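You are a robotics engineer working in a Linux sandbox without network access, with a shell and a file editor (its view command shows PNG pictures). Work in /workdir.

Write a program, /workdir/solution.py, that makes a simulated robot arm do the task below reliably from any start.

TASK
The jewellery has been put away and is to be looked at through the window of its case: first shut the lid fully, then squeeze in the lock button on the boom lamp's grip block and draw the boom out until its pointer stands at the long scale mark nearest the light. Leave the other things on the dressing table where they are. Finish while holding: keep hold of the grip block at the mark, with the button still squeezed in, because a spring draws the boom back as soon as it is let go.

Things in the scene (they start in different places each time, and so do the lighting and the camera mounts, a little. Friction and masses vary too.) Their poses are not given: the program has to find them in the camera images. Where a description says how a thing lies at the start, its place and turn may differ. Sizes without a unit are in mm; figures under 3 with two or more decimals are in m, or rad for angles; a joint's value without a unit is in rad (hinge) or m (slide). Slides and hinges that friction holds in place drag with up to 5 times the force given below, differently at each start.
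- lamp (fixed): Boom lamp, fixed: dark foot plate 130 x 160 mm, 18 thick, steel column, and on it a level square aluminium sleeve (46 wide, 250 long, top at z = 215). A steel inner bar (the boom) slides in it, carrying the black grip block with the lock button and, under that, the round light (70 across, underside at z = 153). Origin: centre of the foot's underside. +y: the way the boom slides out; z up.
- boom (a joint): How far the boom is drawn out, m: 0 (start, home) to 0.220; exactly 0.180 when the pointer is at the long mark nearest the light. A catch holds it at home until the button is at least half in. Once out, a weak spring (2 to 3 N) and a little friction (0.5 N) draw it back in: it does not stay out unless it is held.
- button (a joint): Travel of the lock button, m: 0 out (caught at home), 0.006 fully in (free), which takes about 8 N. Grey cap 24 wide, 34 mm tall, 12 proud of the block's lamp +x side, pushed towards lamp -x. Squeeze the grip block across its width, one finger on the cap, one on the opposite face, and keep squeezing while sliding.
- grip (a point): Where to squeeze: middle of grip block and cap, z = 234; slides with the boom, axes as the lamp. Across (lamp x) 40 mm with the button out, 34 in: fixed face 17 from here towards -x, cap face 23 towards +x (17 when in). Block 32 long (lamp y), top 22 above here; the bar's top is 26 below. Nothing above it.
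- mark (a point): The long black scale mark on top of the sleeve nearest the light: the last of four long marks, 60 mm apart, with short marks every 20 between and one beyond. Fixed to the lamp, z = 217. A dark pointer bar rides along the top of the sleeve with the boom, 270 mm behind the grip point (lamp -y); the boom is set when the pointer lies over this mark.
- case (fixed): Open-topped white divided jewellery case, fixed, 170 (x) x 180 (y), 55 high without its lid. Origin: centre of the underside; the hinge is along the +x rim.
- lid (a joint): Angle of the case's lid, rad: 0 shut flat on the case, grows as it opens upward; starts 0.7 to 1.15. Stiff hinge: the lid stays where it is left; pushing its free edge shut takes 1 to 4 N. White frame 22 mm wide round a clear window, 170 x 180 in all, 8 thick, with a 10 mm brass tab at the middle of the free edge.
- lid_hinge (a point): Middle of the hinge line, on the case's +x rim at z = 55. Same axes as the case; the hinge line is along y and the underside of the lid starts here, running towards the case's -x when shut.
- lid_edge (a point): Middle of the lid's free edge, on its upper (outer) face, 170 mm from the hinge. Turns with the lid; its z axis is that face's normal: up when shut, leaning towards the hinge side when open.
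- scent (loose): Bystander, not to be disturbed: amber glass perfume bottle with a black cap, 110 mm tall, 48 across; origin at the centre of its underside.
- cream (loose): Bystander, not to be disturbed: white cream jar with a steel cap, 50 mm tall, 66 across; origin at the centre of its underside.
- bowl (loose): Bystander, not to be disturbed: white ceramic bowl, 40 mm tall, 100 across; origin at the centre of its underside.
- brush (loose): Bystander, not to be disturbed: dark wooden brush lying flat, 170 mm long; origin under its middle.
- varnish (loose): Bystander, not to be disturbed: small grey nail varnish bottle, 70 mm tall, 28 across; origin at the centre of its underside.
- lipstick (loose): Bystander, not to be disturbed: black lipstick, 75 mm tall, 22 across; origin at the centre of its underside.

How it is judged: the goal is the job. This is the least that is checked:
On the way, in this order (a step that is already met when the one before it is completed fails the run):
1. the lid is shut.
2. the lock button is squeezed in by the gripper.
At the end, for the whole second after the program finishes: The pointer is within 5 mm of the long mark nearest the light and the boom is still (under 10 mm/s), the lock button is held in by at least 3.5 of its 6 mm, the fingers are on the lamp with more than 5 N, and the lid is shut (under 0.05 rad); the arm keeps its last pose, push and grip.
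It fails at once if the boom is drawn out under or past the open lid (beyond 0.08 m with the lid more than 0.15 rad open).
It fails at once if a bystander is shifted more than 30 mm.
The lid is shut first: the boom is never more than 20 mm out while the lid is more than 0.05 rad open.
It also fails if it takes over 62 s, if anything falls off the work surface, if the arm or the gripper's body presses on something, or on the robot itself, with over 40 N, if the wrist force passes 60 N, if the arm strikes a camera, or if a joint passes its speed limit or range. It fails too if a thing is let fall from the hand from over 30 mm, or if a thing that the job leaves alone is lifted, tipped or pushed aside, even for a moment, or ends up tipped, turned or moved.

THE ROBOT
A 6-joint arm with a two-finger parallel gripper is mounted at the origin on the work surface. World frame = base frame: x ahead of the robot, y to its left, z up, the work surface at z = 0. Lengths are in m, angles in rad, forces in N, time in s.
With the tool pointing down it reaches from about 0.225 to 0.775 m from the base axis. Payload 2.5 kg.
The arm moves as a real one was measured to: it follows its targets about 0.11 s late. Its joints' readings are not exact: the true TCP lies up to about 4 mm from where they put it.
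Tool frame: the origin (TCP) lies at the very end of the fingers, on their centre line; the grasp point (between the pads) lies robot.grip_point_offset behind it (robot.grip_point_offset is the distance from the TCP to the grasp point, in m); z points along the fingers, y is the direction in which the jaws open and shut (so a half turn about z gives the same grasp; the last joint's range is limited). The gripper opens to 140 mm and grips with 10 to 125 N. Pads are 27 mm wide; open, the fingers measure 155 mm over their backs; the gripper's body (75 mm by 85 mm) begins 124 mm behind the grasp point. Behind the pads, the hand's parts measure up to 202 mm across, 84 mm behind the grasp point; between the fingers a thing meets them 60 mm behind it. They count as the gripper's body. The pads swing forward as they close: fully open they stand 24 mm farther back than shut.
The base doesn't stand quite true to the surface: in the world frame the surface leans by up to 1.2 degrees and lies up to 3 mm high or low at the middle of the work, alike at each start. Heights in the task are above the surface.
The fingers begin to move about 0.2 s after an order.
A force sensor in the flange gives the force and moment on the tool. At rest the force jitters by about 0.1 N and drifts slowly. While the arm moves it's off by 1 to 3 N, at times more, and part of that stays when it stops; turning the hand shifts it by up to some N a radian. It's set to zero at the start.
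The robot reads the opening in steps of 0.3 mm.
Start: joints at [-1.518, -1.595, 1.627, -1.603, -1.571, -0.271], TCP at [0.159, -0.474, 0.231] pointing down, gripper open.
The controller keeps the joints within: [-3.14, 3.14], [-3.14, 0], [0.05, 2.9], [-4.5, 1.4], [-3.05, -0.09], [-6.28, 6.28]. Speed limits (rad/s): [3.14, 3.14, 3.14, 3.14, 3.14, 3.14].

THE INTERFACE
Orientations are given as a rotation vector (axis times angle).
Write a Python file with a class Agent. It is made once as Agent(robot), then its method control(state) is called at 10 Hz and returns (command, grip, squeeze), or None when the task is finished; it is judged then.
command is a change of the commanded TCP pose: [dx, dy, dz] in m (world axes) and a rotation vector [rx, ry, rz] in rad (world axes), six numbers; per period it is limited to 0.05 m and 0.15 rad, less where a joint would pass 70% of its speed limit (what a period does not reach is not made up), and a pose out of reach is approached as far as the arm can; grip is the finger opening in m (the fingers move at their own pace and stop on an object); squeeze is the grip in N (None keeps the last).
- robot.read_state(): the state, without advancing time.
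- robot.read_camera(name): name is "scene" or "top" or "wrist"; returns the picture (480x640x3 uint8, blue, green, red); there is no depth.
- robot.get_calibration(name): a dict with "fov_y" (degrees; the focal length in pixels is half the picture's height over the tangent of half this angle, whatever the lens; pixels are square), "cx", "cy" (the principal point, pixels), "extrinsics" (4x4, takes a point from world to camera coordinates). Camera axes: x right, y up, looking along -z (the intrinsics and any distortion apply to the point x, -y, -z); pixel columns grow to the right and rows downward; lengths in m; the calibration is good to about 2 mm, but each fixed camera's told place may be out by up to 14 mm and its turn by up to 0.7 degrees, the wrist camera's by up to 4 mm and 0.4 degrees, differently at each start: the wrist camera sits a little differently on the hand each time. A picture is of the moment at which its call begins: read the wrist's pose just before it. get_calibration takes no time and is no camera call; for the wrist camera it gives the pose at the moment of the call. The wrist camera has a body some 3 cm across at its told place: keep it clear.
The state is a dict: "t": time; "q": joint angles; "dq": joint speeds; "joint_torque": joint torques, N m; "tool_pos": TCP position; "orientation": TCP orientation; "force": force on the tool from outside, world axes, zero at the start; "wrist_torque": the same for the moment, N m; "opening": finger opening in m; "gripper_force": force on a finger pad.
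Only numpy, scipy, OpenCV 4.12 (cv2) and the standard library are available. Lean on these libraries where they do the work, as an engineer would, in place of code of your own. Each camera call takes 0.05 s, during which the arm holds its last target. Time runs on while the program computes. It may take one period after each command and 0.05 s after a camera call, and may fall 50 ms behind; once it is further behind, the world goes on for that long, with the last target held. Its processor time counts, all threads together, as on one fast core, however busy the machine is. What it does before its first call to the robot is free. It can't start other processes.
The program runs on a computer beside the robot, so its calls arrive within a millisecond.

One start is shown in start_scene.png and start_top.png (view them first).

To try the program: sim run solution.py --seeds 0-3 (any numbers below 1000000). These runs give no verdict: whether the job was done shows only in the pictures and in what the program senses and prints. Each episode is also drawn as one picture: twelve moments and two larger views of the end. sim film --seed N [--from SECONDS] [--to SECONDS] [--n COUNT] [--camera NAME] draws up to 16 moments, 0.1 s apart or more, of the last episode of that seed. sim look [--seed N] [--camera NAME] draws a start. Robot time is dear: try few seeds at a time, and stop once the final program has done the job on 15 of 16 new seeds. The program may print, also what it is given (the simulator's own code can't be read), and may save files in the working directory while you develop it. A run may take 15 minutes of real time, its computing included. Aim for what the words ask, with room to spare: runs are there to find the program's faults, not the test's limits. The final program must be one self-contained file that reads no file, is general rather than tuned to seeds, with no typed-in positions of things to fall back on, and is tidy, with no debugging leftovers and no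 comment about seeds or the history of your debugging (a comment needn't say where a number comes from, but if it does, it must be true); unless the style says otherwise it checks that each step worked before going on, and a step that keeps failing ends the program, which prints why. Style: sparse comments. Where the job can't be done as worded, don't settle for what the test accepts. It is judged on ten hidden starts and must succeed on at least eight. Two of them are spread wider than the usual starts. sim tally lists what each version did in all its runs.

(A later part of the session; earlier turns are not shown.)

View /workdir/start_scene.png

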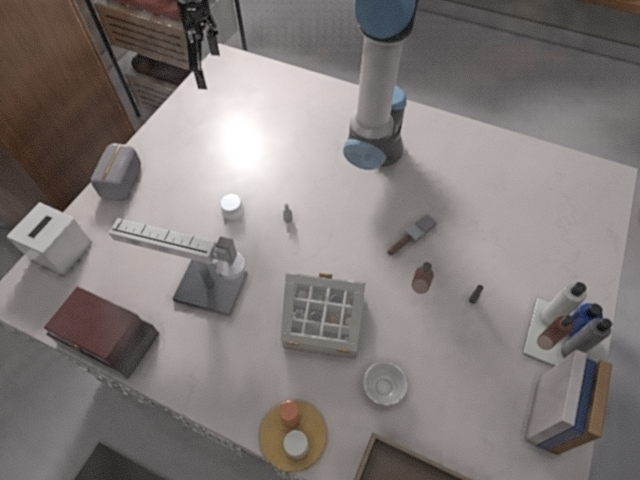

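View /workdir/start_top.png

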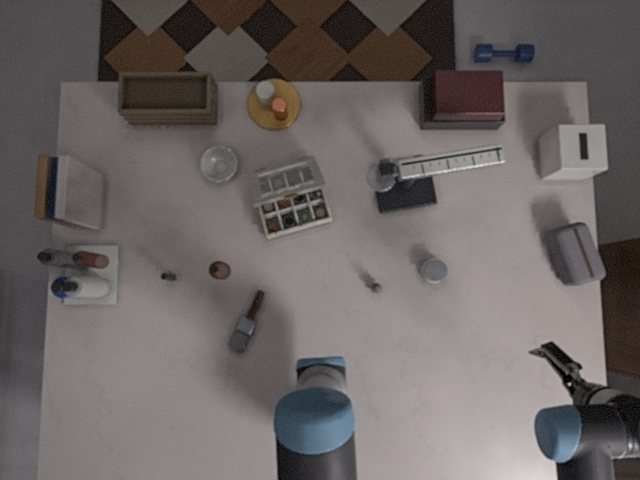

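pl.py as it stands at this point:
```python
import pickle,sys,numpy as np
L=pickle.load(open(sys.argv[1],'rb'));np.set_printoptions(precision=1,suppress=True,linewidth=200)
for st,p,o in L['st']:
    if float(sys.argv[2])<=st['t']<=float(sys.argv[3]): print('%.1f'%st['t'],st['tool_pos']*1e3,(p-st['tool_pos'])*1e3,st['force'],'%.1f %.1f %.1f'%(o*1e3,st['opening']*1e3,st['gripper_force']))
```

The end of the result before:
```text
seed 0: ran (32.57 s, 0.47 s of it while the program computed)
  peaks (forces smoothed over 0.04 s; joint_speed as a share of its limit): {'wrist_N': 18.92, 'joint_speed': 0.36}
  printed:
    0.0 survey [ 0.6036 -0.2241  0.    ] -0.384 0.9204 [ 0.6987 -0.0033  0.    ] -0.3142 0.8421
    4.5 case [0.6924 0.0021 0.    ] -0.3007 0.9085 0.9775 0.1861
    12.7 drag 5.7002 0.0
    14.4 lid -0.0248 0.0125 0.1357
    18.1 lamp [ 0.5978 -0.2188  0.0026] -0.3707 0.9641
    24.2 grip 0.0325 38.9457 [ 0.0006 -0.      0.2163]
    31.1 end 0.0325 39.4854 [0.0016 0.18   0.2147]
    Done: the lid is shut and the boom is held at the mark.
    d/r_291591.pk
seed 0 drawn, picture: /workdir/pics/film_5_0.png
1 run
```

View /workdir/pics/film_5_0.png

```bash
cd /workdir; python3 pl.py d/r_291591.pk 6.5 13.3;  python3 pl.py d/r_291591.pk 19.8 32; cat > im.py <<'E'
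import pickle,sys,numpy as np,cv2
L=pickle.load(open(sys.argv[1],'rb'));I=[d[1] for d in L['img']]
while len(I)%3: I.append(I[0]*0)
cv2.imwrite('a.png',np.vstack([np.hstack(I[i:i+3]) for i in range(0,len(I),3)]))
E
python3 im.py d/r_291591.pk
```

View /workdir/a.png

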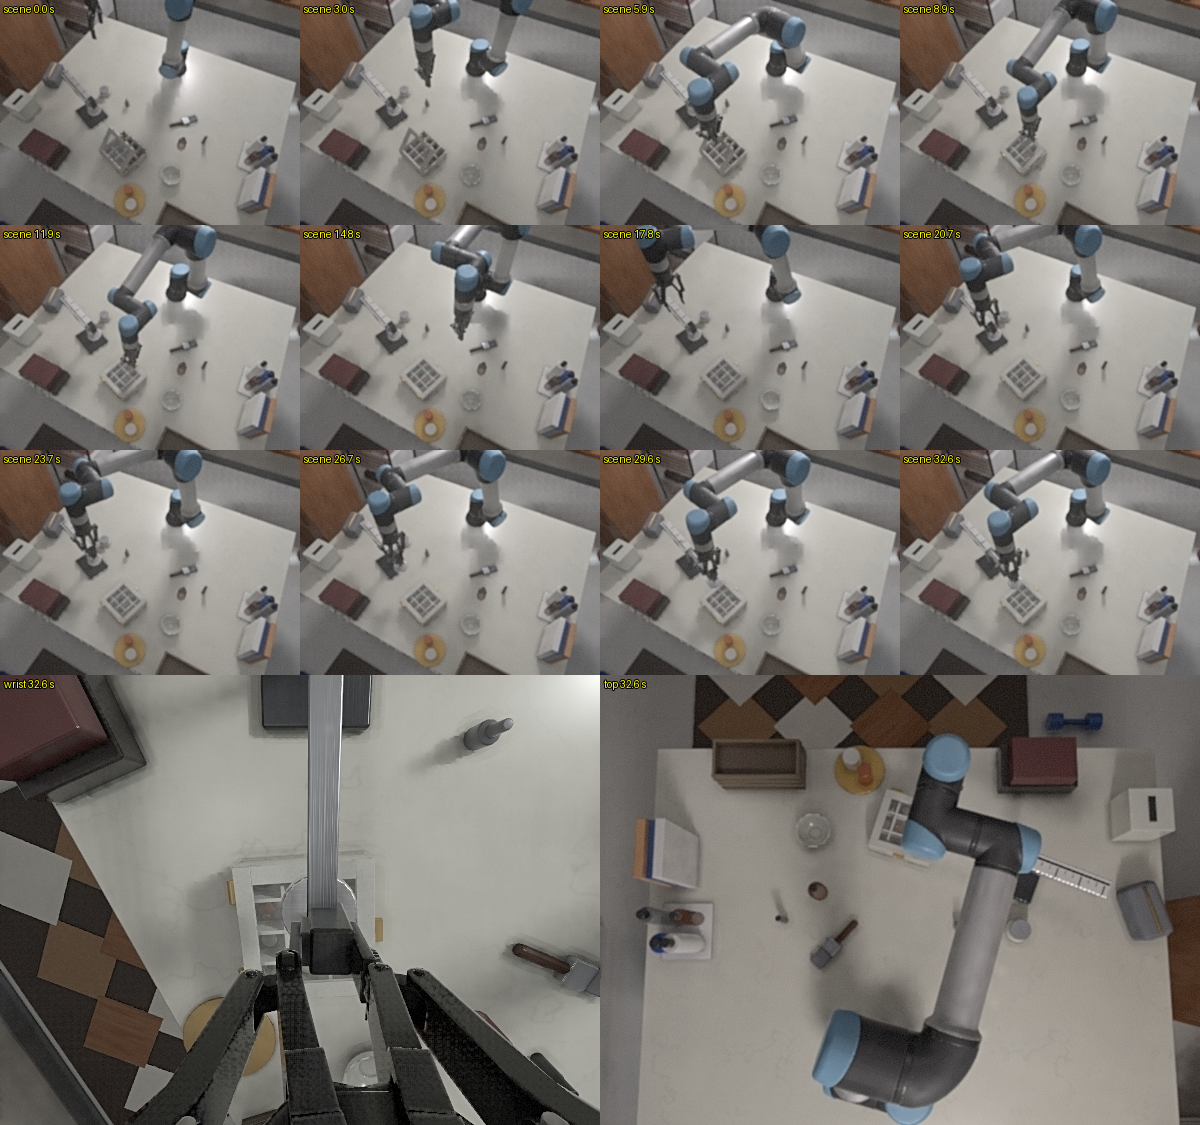

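```text
6.6 [713.8  -4.5 199. ] [-10.9   3.4  -6. ] [ 2.3 -1.5 -0.2] 0.0 0.0 0.0
6.7 [708.4  -2.8 196.1] [-10.7   3.3  -6.5] [ 2.7 -1.   0.3] 0.0 0.0 0.0
6.8 [703.1  -1.2 193. ] [-10.4   3.2  -7. ] [ 2.3 -1.7 -0.3] 0.0 0.0 0.0
6.9 [697.9   0.4 189.6] [-10.1   3.1  -7.4] [ 2.7 -1.2  0.4] 0.0 0.0 0.0
7.0 [693.4   1.8 186.6] [-10.5   3.2  -8.4] [ 6.3 -2.1  4.2] 0.0 -0.0 2.6
7.1 [688.5   3.4 182.9] [-10.1   3.1  -8.9] [ 5.3 -1.9  5.4] 0.0 -0.0 2.6
7.2 [683.6   4.9 179. ] [-9.8  3.  -9.4] [ 4.1 -1.1  6.5] 0.0 -0.0 2.6
7.3 [678.9   6.3 174.9] [-9.4  2.9 -9.8] [ 3.7 -1.7  6.6] 0.0 -0.0 2.7
7.4 [674.4   7.7 170.6] [ -9.    2.7 -10.2] [ 3.5 -1.5  6.9] 0.0 -0.0 2.7
7.5 [670.1   9.1 166. ] [ -8.6   2.6 -10.6] [ 3.3 -1.4  6.7] 0.0 -0.0 2.8
7.6 [666.   10.4 161.2] [ -8.2   2.5 -10.9] [ 2.7 -0.8  6.2] 0.0 -0.0 2.5
7.7 [662.   11.6 156.3] [ -7.7   2.4 -11.1] [ 1.8 -1.1  7.2] 0.0 0.0 2.8
7.8 [658.2  12.8 151.2] [ -7.3   2.2 -11.4] [ 2.  -0.5  7.1] 0.0 0.0 2.8
7.9 [654.6  13.9 145.9] [ -6.9   2.1 -11.7] [ 1.3 -0.5  7.8] 0.0 0.0 2.6
8.0 [651.3  14.9 140.5] [ -6.4   1.9 -11.9] [ 0.8 -1.7  6.9] 0.0 0.0 2.5
8.1 [648.1  15.9 135. ] [ -5.9   1.8 -12.1] [ 1.1 -0.2  6.8] 0.0 0.0 2.5
8.2 [645.1  16.8 129.3] [ -5.5   1.7 -12.3] [-0.3 -0.6  7.1] 0.0 0.0 2.6
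8.3 [642.4  17.6 123.5] [ -5.    1.5 -12.5] [-0.  -1.   7.1] 0.0 0.0 2.5
8.4 [639.9  18.4 117.6] [ -4.5   1.4 -12.6] [-0.7 -1.9  6.4] 0.0 0.0 2.6
8.5 [637.6  19.1 111.6] [ -4.    1.2 -12.8] [-0.6 -1.5  7. ] 0.0 0.0 2.6
8.6 [635.5  19.8 105.6] [ -3.3   1.  -12.2] [-0.4 -1.3  5.8] 0.0 0.0 2.5
8.7 [633.7  20.3  99.5] [ -2.5   0.8 -10.6] [-1.1 -1.5  5.8] 0.0 0.0 2.5
8.8 [632.2  20.8  94.1] [-1.7  0.5 -8.7] [ 1.  -1.2  5.6] 0.0 0.0 2.5
8.9 [631.2  21.1  89.6] [-1.2  0.4 -7. ] [-1.3 -1.   5.2] 0.0 0.0 2.5
9.0 [630.4  21.3  85.9] [-0.8  0.3 -5.7] [-1.4 -2.2  5.9] 0.0 0.0 2.5
9.1 [629.9  21.5  83. ] [-0.5  0.2 -4.6] [-2.  -1.9  5.9] 0.0 0.0 2.5
9.2 [629.5  21.6  80.6] [-0.3  0.1 -3.7] [-1.6 -1.1  6. ] 0.0 0.0 2.5
9.3 [629.2  21.7  78.8] [-0.2  0.1 -3. ] [-1.2 -0.9  6.4] 0.0 0.0 2.5
9.4 [629.   21.7  77.3] [-0.1  0.1 -2.5] [-0.7 -0.8  5.8] 0.0 0.0 2.5
9.5 [628.9  21.8  76.1] [-0.1  0.1 -2.1] [-1.1 -1.3  5.6] 0.0 0.0 2.5
9.6 [628.7  21.8  75.1] [ 0.   0.  -1.7] [-1.5 -1.3  5.3] 0.0 0.0 2.5
9.7 [628.6  21.8  74.3] [ 0.1  0.  -1.4] [-1.9 -2.   5.7] 0.0 0.0 2.5
9.8 [628.5  21.9  73.7] [ 0.1  0.  -1.2] [-2.  -1.8  5.6] 0.0 0.0 2.5
9.9 [628.5  21.9  73.2] [ 0.1  0.  -1.2] [-2.  -1.5  5.7] 0.0 0.0 2.5
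10.0 [628.4  21.9  72.7] [ 0.1  0.  -1.2] [-1.6 -1.9  5.9] 0.0 0.0 2.5
10.1 [628.4  21.9  72.2] [ 0.1  0.  -1.2] [-1.9 -1.6  6. ] 0.0 0.0 2.5
10.2 [628.4  21.9  71.8] [ 0.1  0.  -1.2] [-1.2 -1.4  5.9] 0.0 0.0 2.5
10.3 [628.3  22.   71.3] [ 0.1  0.  -1.2] [-1.5 -1.9  5.8] 0.0 0.0 2.5
10.4 [628.2  22.   70.8] [ 0.1  0.  -1.2] [-1.5 -1.5  6. ] 0.0 0.0 2.5
10.5 [628.2  22.   70.3] [ 0.1  0.  -1.2] [-1.5 -1.4  5.8] 0.0 0.0 2.5
10.6 [628.1  22.   69.8] [ 0.2  0.  -1.2] [-2.1 -1.2  5.8] 0.0 0.0 2.5
10.7 [628.1  22.   69.3] [ 0.2  0.  -1.2] [-1.8 -1.2  6. ] 0.0 0.0 2.5
10.8 [628.   22.   68.8] [ 0.2 -0.  -1.2] [-2.1 -1.1  5.9] 0.0 0.0 2.5
10.9 [628.   22.   68.4] [ 0.1  0.  -1.2] [-1.5 -1.   6. ] 0.0 0.0 2.5
11.0 [628.   22.   67.9] [ 0.1  0.  -1.2] [-1.5 -1.4  5.6] 0.0 0.0 2.5
11.1 [628.   22.1  67.4] [ 0.1  0.  -1.2] [-2.  -0.9  5.1] 0.0 0.0 2.5
11.2 [627.9  22.1  66.9] [ 0.2 -0.  -1.2] [-2.4 -1.3  4.9] 0.0 0.0 2.5
11.3 [627.9  22.1  66.4] [ 0.2 -0.  -1.2] [-2.8 -1.2  5. ] 0.0 0.0 2.5
11.4 [627.8  22.1  66. ] [ 0.2 -0.  -1.2] [-2.7 -1.5  4.8] 0.0 0.0 2.5
11.5 [627.8  22.1  65.5] [ 0.2 -0.  -1.2] [-2.4 -1.1  4.3] 0.0 0.0 2.5
11.6 [627.7  22.1  65. ] [ 0.2 -0.  -1.1] [-2.5 -1.   5. ] 0.0 0.0 2.5
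11.7 [627.7  22.1  64.5] [ 0.2 -0.  -1.2] [-2.2 -1.5  5.1] 0.0 0.0 2.5
11.8 [627.7  22.1  64.1] [ 0.2 -0.  -1.2] [-1.7 -1.   5.2] 0.0 0.0 2.5
11.9 [627.7  22.1  63.6] [ 0.2 -0.  -1.2] [-1.9 -1.3  4.8] 0.0 0.0 2.5
12.0 [627.7  22.1  63.1] [ 0.2 -0.  -1.2] [-1.5 -1.4  4.7] 0.0 0.0 2.5
12.1 [627.6  22.1  62.6] [ 0.2 -0.  -1.2] [-1.7 -0.8  4.8] 0.0 0.0 2.5
12.2 [627.6  22.2  62.1] [ 0.2 -0.  -1.1] [-1.8 -1.3  4.7] 0.0 0.0 2.5
12.3 [627.6  22.2  61.6] [ 0.3 -0.  -1.1] [-2.3 -0.9  4.8] 0.0 0.0 2.5
12.4 [627.5  22.2  61.1] [ 0.3 -0.  -1.1] [-2.6 -0.5  4.9] 0.0 0.0 2.5
12.5 [627.6  22.2  60.7] [ 0.2 -0.  -1.2] [-2.1 -0.6  5.5] 0.0 0.0 2.5
12.6 [627.6  22.2  60.4] [ 0.2 -0.  -1.3] [-4.  -0.4 10.9] 0.0 0.0 5.3
12.7 [627.6  22.2  60.3] [ 0.2 -0.   1.9] [-6.6 -0.1 15.9] 0.0 0.0 7.9
12.8 [627.5  22.2  60.5] [ 0.2 -0.   9.1] [-1.6 -0.7  3.4] 0.0 0.0 2.0
12.9 [627.6  22.2  63. ] [ 0.2 -0.  15.4] [ 2.4 -1.3 -0.8] 0.0 0.0 0.0
13.0 [627.7  22.2  69.8] [ 0.1 -0.  16.1] [ 3.5 -2.1 -0.4] 0.0 0.0 0.0
13.1 [627.8  22.1  78.1] [-0.   0.  10.9] [ 3.6 -1.  -0.2] 0.0 0.0 0.0
13.2 [627.9  22.1  85. ] [-4.8  4.2  8.8] [ 2.4 -1.1  0.3] 0.0 0.0 0.0
13.3 [626.9  22.9  89.2] [-16.1  14.3  17.2] [ 2.7 -2.3 -1.7] 0.0 0.0 0.0
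19.8 [ 597.8 -218.8  217.8] [ 0. -0. -0.] [ 3.  -1.1  0.7] 70.0 69.8 0.0
19.9 [ 597.8 -218.8  217.8] [ 0. -0.  0.] [ 3.3 -1.1  0.7] 56.0 69.8 0.0
20.1 [ 597.8 -218.8  217.8] [-0. -0. -0.] [ 3.2 -1.   0.8] 55.0 69.8 0.0
20.2 [ 597.8 -218.8  217.8] [-0. -0. -0.] [ 3.6 -1.1  1. ] 54.0 69.8 0.0
20.3 [ 597.8 -218.8  217.8] [-0. -0. -0.] [ 3.1 -1.3  0.6] 53.0 56.3 0.0
20.4 [ 597.8 -218.8  217.8] [-0. -0. -0.] [ 3.1 -1.2  0.6] 52.0 54.9 0.0
20.5 [ 597.8 -218.8  217.8] [-0. -0. -0.] [ 3.3 -1.1  0.7] 51.0 53.9 0.0
20.6 [ 597.8 -218.8  217.8] [-0. -0. -0.] [ 3.4 -1.2  0.6] 50.0 52.9 0.0
20.7 [ 597.8 -218.8  217.8] [-0. -0. -0.] [ 3.2 -1.2  0.6] 49.0 51.9 0.0
20.8 [ 597.8 -218.8  217.8] [ 0.  0. -0.] [ 3.1 -1.2  0.5] 48.0 50.9 0.0
20.9 [ 597.8 -218.8  217.8] [-0.  0. -0.] [ 3.3 -1.4  0.8] 47.0 49.8 0.0
21.0 [ 597.8 -218.8  217.8] [-0. -0. -0.] [ 3.2 -1.1  0.5] 46.0 49.2 0.0
21.1 [ 597.8 -218.8  217.8] [-0. -0. -0.] [ 3.3 -1.   0.4] 45.0 48.1 0.0
21.2 [ 597.9 -218.8  217.8] [-0.1  0.  -0. ] [ 3.6 -1.4  0.7] 44.0 47.1 0.4
21.3 [ 598.2 -218.9  217.9] [-0.3  0.1 -0.1] [ 6.9 -2.3  0.5] 43.0 46.1 2.0
21.4 [ 598.3 -219.   218. ] [-0.4  0.1 -0.2] [ 7.6 -2.8  1. ] 42.0 45.1 2.6
21.5 [ 598.4 -219.   218. ] [-0.4  0.2 -0.3] [ 7.9 -2.5  1.1] 41.0 44.1 2.7
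21.6 [ 598.5 -219.1  218.1] [-0.4  0.2 -0.3] [ 8.4 -2.6  1.2] 40.0 43.1 2.8
21.7 [ 598.7 -219.1  218.2] [-0.4  0.2 -0.4] [ 8.3 -2.9  1.3] 39.0 42.0 2.9
21.8 [ 598.8 -219.2  218.2] [-0.5  0.2 -0.4] [ 8.6 -2.8  1.9] 38.0 41.0 2.9
21.9 [ 599.  -219.3  218.3] [-0.5  0.2 -0.5] [ 8.6 -3.1  2. ] 37.0 40.0 3.0
22.0 [ 599.1 -219.3  218.3] [-0.5  0.2 -0.5] [ 8.9 -2.9  3.2] 36.0 39.0 3.1
22.1 [ 599.3 -219.4  218.4] [-0.6  0.2 -0.6] [ 8.9 -3.   3.2] 35.0 38.0 3.2
22.2 [ 599.3 -219.4  218.5] [-0.5  0.2 -0.6] [ 7.2 -2.4  4.3] 34.0 37.3 4.3
22.3 [ 599.1 -219.3  218.5] [-0.3  0.1 -0.5] [ 3.7 -0.9  5.5] 33.0 36.3 6.6
22.4 [ 598.8 -219.2  218.6] [-0.1  0.  -0.4] [1.4 0.4 6.9] 32.0 35.3 8.6
22.5 [ 598.6 -219.1  218.7] [ 0.1 -0.  -0.4] [-1.   1.2  7.5] 31.0 34.6 10.5
22.6 [ 598.4 -219.   218.7] [ 0.2 -0.  -0.3] [-2.6  1.7  7.5] 30.0 33.6 15.8
22.7 [ 598.4 -219.   218.9] [ 0.1 -0.  -0.3] [-1.1  0.3  6.4] 29.0 32.9 26.9
22.8 [ 598.3 -219.   218.9] [ 0.1  0.  -0.3] [0.1 0.  5.2] 28.0 32.5 38.8
22.9 [ 598.3 -219.   219. ] [ 0.1  0.  -0.2] [ 0.8 -0.1  4.3] 27.0 32.5 38.8
23.0 [ 598.3 -219.   219. ] [ 0.1  0.  -0.2] [ 1.9 -0.3  3.4] 20.0 32.5 38.9
23.1 [ 598.3 -219.   219. ] [ 0.1  0.  -0.2] [ 2.2 -1.1  2.9] 20.0 32.5 38.9
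23.2 [ 598.3 -219.   219. ] [ 0.1  0.  -0.2] [ 2.  -1.   2.6] 20.0 32.5 38.9
23.3 [ 598.3 -219.   219. ] [ 0.1  0.  -0.2] [ 2.2 -0.7  2.1] 20.0 32.5 38.9
23.4 [ 598.3 -219.   219. ] [ 0.1  0.  -0.2] [ 2.1 -0.8  2.1] 20.0 32.5 38.9
23.5 [ 598.3 -219.   219. ] [ 0.1  0.  -0.2] [ 2.2 -1.3  2.2] 20.0 32.5 39.0
23.6 [ 598.3 -219.   219. ] [ 0.1  0.  -0.2] [ 2.  -0.9  2.4] 20.0 32.5 39.0
23.7 [ 598.3 -219.   219. ] [ 0.1  0.  -0.2] [ 2.  -1.3  2.5] 20.0 32.5 38.9
23.8 [ 598.3 -219.   219. ] [ 0.1  0.  -0.2] [ 2.2 -1.   2.3] 20.0 32.5 38.9
23.9 [ 598.3 -219.1  219. ] [ 0.1  0.  -0.1] [ 2.2 -1.   3. ] 20.0 32.5 38.9
24.0 [ 598.3 -219.   219. ] [ 0.1  0.  -0.1] [ 2.  -1.2  1.9] 20.0 32.5 38.9
24.1 [ 598.3 -219.   219. ] [ 0.1  0.  -0.1] [ 2.4 -0.9  1.5] 20.0 32.5 38.9
24.2 [ 598.3 -219.   219. ] [ 0.2  0.2 -0.1] [ 2.1 -0.9  1.8] 20.0 32.5 38.9
24.4 [ 598.3 -219.   219. ] [ 0.3  0.6 -0.1] [ 2.3 -1.3  2. ] 20.0 32.5 38.9
24.5 [ 598.3 -218.9  219. ] [ 0.5  1.1 -0.1] [ 1.7 -2.2  1.8] 20.0 32.5 38.9
24.6 [ 598.4 -218.7  219. ] [ 0.8  1.9 -0.1] [ 1.7 -3.2  1.9] 20.0 32.5 38.9
24.7 [ 598.6 -218.1  219. ] [ 1.   2.4 -0.1] [ 0.1 -3.   1.8] 20.0 32.5 39.0
24.8 [ 599.  -217.2  219. ] [ 1.2  2.9 -0.1] [ 1.  -3.2  1.1] 20.0 32.5 39.0
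24.9 [ 599.4 -216.   219. ] [ 1.3  3.4 -0.1] [ 0.9 -3.5  1.2] 20.0 32.5 39.0
25.0 [ 600.  -214.6  219. ] [ 1.5  3.8 -0.1] [ 1.8 -4.4  0.7] 20.0 32.5 39.0
25.1 [ 600.6 -213.   218.9] [ 1.7  4.2 -0.1] [ 1.6 -4.5  0.6] 20.0 32.5 39.0
25.2 [ 601.3 -211.2  218.9] [ 1.8  4.6 -0.1] [ 1.9 -4.7  0.4] 20.0 32.5 39.0
25.3 [ 602.1 -209.2  218.9] [ 2.   5.  -0.1] [ 1.3 -4.   0.7] 20.0 32.5 39.0
25.4 [ 603.  -207.   218.9] [ 2.1  5.4 -0. ] [ 2.4 -4.6 -0.3] 20.0 32.5 39.0
25.5 [ 604.  -204.5  218.9] [ 2.2  5.8 -0. ] [ 2.4 -4.8  0.1] 20.0 32.5 39.0
25.6 [ 605.  -202.   218.9] [ 2.3  6.1 -0. ] [ 2.4 -5.3  0.1] 20.0 32.5 39.0
25.7 [ 606.1 -199.2  218.8] [2.4 6.4 0. ] [ 2.  -5.   0.4] 20.0 32.5 39.1
25.8 [ 607.2 -196.3  218.8] [2.5 6.7 0. ] [ 2.5 -5.2 -0.7] 20.0 32.5 39.1
25.9 [ 608.4 -193.2  218.8] [2.6 7.  0.1] [ 3.2 -5.3 -0.9] 20.0 32.5 39.1
26.0 [ 609.7 -190.   218.7] [2.7 7.3 0.1] [ 3.2 -5.  -1. ] 20.0 32.5 39.1
26.1 [ 611.  -186.7  218.7] [2.8 7.5 0.1] [ 4.4 -5.8 -1.7] 20.0 32.5 39.1
26.2 [ 612.4 -183.3  218.7] [2.9 7.7 0.1] [ 3.4 -5.8 -2.4] 20.0 32.5 39.1
26.3 [ 613.8 -179.7  218.7] [3.  8.  0.1] [ 3.3 -5.9 -2.6] 20.0 32.5 39.2
26.4 [ 615.2 -176.   218.6] [3.  8.1 0. ] [ 3.8 -6.5 -2.3] 20.0 32.5 39.1
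26.5 [ 616.7 -172.3  218.6] [3.1 8.3 0.1] [ 3.9 -5.  -2.3] 20.0 32.5 39.1
26.6 [ 618.2 -168.4  218.5] [3.1 8.5 0. ] [ 3.6 -6.2 -2.5] 20.0 32.5 39.1
26.7 [ 619.8 -164.5  218.5] [3.2 8.6 0. ] [ 3.9 -6.2 -2.1] 20.0 32.5 39.1
26.8 [ 621.4 -160.6  218.4] [3.2 8.7 0. ] [ 3.5 -6.6 -2. ] 20.0 32.5 39.1
26.9 [ 623.  -156.5  218.4] [3.3 8.8 0. ] [ 3.7 -5.3 -2.3] 20.0 32.5 39.1
27.0 [ 624.6 -152.4  218.4] [3.3 8.9 0. ] [ 4.6 -6.1 -2.2] 20.0 32.5 39.1
27.1 [ 626.2 -148.3  218.3] [3.3 8.9 0. ] [ 4.7 -5.9 -2.9] 20.0 32.5 39.1
27.2 [ 627.9 -144.2  218.3] [3.3 9.  0. ] [ 4.1 -5.4 -2.1] 20.0 32.5 39.2
27.3 [ 629.5 -140.   218.2] [3.4 9.  0. ] [ 5.  -5.2 -2.4] 20.0 32.5 39.2
27.4 [ 631.2 -135.8  218.2] [3.4 9.  0.1] [ 4.3 -5.6 -1.6] 20.0 32.5 39.2
27.5 [ 632.8 -131.7  218.1] [3.3 9.  0.1] [ 4.2 -5.4 -1.6] 20.0 32.5 39.3
27.6 [ 634.5 -127.5  218.1] [3.3 8.9 0.1] [ 3.6 -5.8 -1.9] 20.0 32.5 39.3
27.7 [ 636.1 -123.3  218. ] [3.3 8.9 0.1] [ 3.5 -6.  -2.7] 20.0 32.5 39.3
27.8 [ 637.7 -119.2  218. ] [3.2 8.8 0.1] [ 3.7 -6.  -2.4] 20.0 32.5 39.2
27.9 [ 639.4 -115.1  218. ] [3.2 8.7 0.1] [ 3.9 -6.4 -2.4] 20.0 32.5 39.2
28.0 [ 641.  -111.1  217.9] [3.2 8.6 0.1] [ 4.6 -5.9 -2. ] 20.0 32.5 39.1
28.1 [ 642.5 -107.1  217.9] [3.1 8.4 0.1] [ 4.4 -5.2 -1.9] 20.0 32.5 39.2
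28.2 [ 644.1 -103.2  217.8] [3.1 8.3 0.1] [ 3.7 -6.1 -2.4] 20.0 32.5 39.2
28.3 [645.6 -99.4 217.8] [3.  8.1 0.1] [ 4.3 -6.1 -1.8] 20.0 32.5 39.2
28.4 [647.1 -95.6 217.7] [2.9 7.9 0.1] [ 3.9 -6.2 -1.5] 20.0 32.5 39.2
28.5 [648.6 -92.  217.7] [2.8 7.7 0.1] [ 4.  -6.7 -2.4] 20.0 32.5 39.3
28.6 [650.  -88.4 217.7] [2.8 7.5 0.1] [ 4.5 -5.8 -3. ] 20.0 32.5 39.3
28.7 [651.3 -84.9 217.6] [2.7 7.2 0.1] [ 3.9 -5.4 -1.9] 20.0 32.5 39.3
28.8 [652.7 -81.6 217.6] [2.5 7.  0.1] [ 2.9 -5.9 -2.5] 20.0 32.5 39.3
28.9 [653.9 -78.4 217.6] [2.4 6.7 0.1] [ 4.  -6.2 -1.5] 20.0 32.5 39.3
29.0 [655.1 -75.3 217.5] [2.3 6.4 0.1] [ 4.2 -5.3 -1.4] 20.0 32.5 39.2
29.1 [656.3 -72.4 217.5] [2.2 6.1 0.1] [ 4.4 -6.3 -1.5] 20.0 32.5 39.3
29.2 [657.4 -69.7 217.5] [2.1 5.7 0.1] [ 3.2 -7.  -2.4] 20.0 32.5 39.3
29.3 [658.4 -67.1 217.4] [1.9 5.4 0.1] [ 4.1 -6.5 -1.4] 20.0 32.5 39.3
29.4 [659.4 -64.7 217.4] [1.8 5.  0.1] [ 3.5 -6.  -1.8] 20.0 32.5 39.3
29.5 [660.3 -62.4 217.4] [1.6 4.6 0.1] [ 3.1 -5.3 -2.4] 20.0 32.5 39.4
29.6 [661.1 -60.4 217.3] [1.4 4.2 0. ] [ 3.3 -5.4 -2.7] 20.0 32.5 39.3
29.7 [661.8 -58.6 217.3] [1.3 3.7 0. ] [ 3.8 -5.6 -1.8] 20.0 32.5 39.3
29.8 [662.5 -56.9 217.3] [1.1 3.3 0.1] [ 3.6 -4.9 -0.9] 20.0 32.5 39.3
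29.9 [663.  -55.6 217.3] [0.9 2.8 0. ] [ 3.5 -5.3 -1.5] 20.0 32.5 39.3
30.0 [663.5 -54.4 217.3] [0.7 2.3 0.1] [ 3.4 -5.4 -0.8] 20.0 32.5 39.3
30.1 [663.8 -53.5 217.3] [0.5 1.8 0.1] [ 3.4 -5.5 -0.6] 20.0 32.5 39.3
30.2 [664.1 -52.8 217.3] [0.3 1.2 0.1] [ 3.8 -5.5 -1. ] 20.0 32.5 39.3
30.3 [664.3 -52.4 217.2] [0.1 0.8 0.1] [ 3.6 -5.8 -1.1] 20.0 32.5 39.3
30.4 [664.3 -52.2 217.2] [0.1 0.7 0.1] [ 3.8 -5.5 -1. ] 20.0 32.5 39.4
30.5 [664.3 -52.2 217.2] [0.1 0.6 0.1] [ 3.6 -5.7 -0.7] 20.0 32.5 39.4
30.6 [664.4 -52.2 217.2] [0.1 0.6 0.1] [ 3.3 -5.7 -0.7] 20.0 32.5 39.5
30.7 [664.4 -52.2 217.2] [0.1 0.6 0.1] [ 3.6 -5.7 -0.7] 20.0 32.5 39.5
30.8 [664.4 -52.2 217.2] [0.1 0.6 0.1] [ 3.5 -5.7 -0.6] 20.0 32.5 39.5
30.9 [664.4 -52.2 217.2] [0.1 0.6 0.1] [ 3.2 -5.5 -0.4] 20.0 32.5 39.5
31.0 [664.4 -52.2 217.2] [0.1 0.6 0.1] [ 3.3 -5.5 -0.7] 20.0 32.5 39.5
31.1 [664.4 -52.2 217.2] [0.1 0.6 0.1] [ 3.2 -5.6 -0.3] 20.0 32.5 39.5
```

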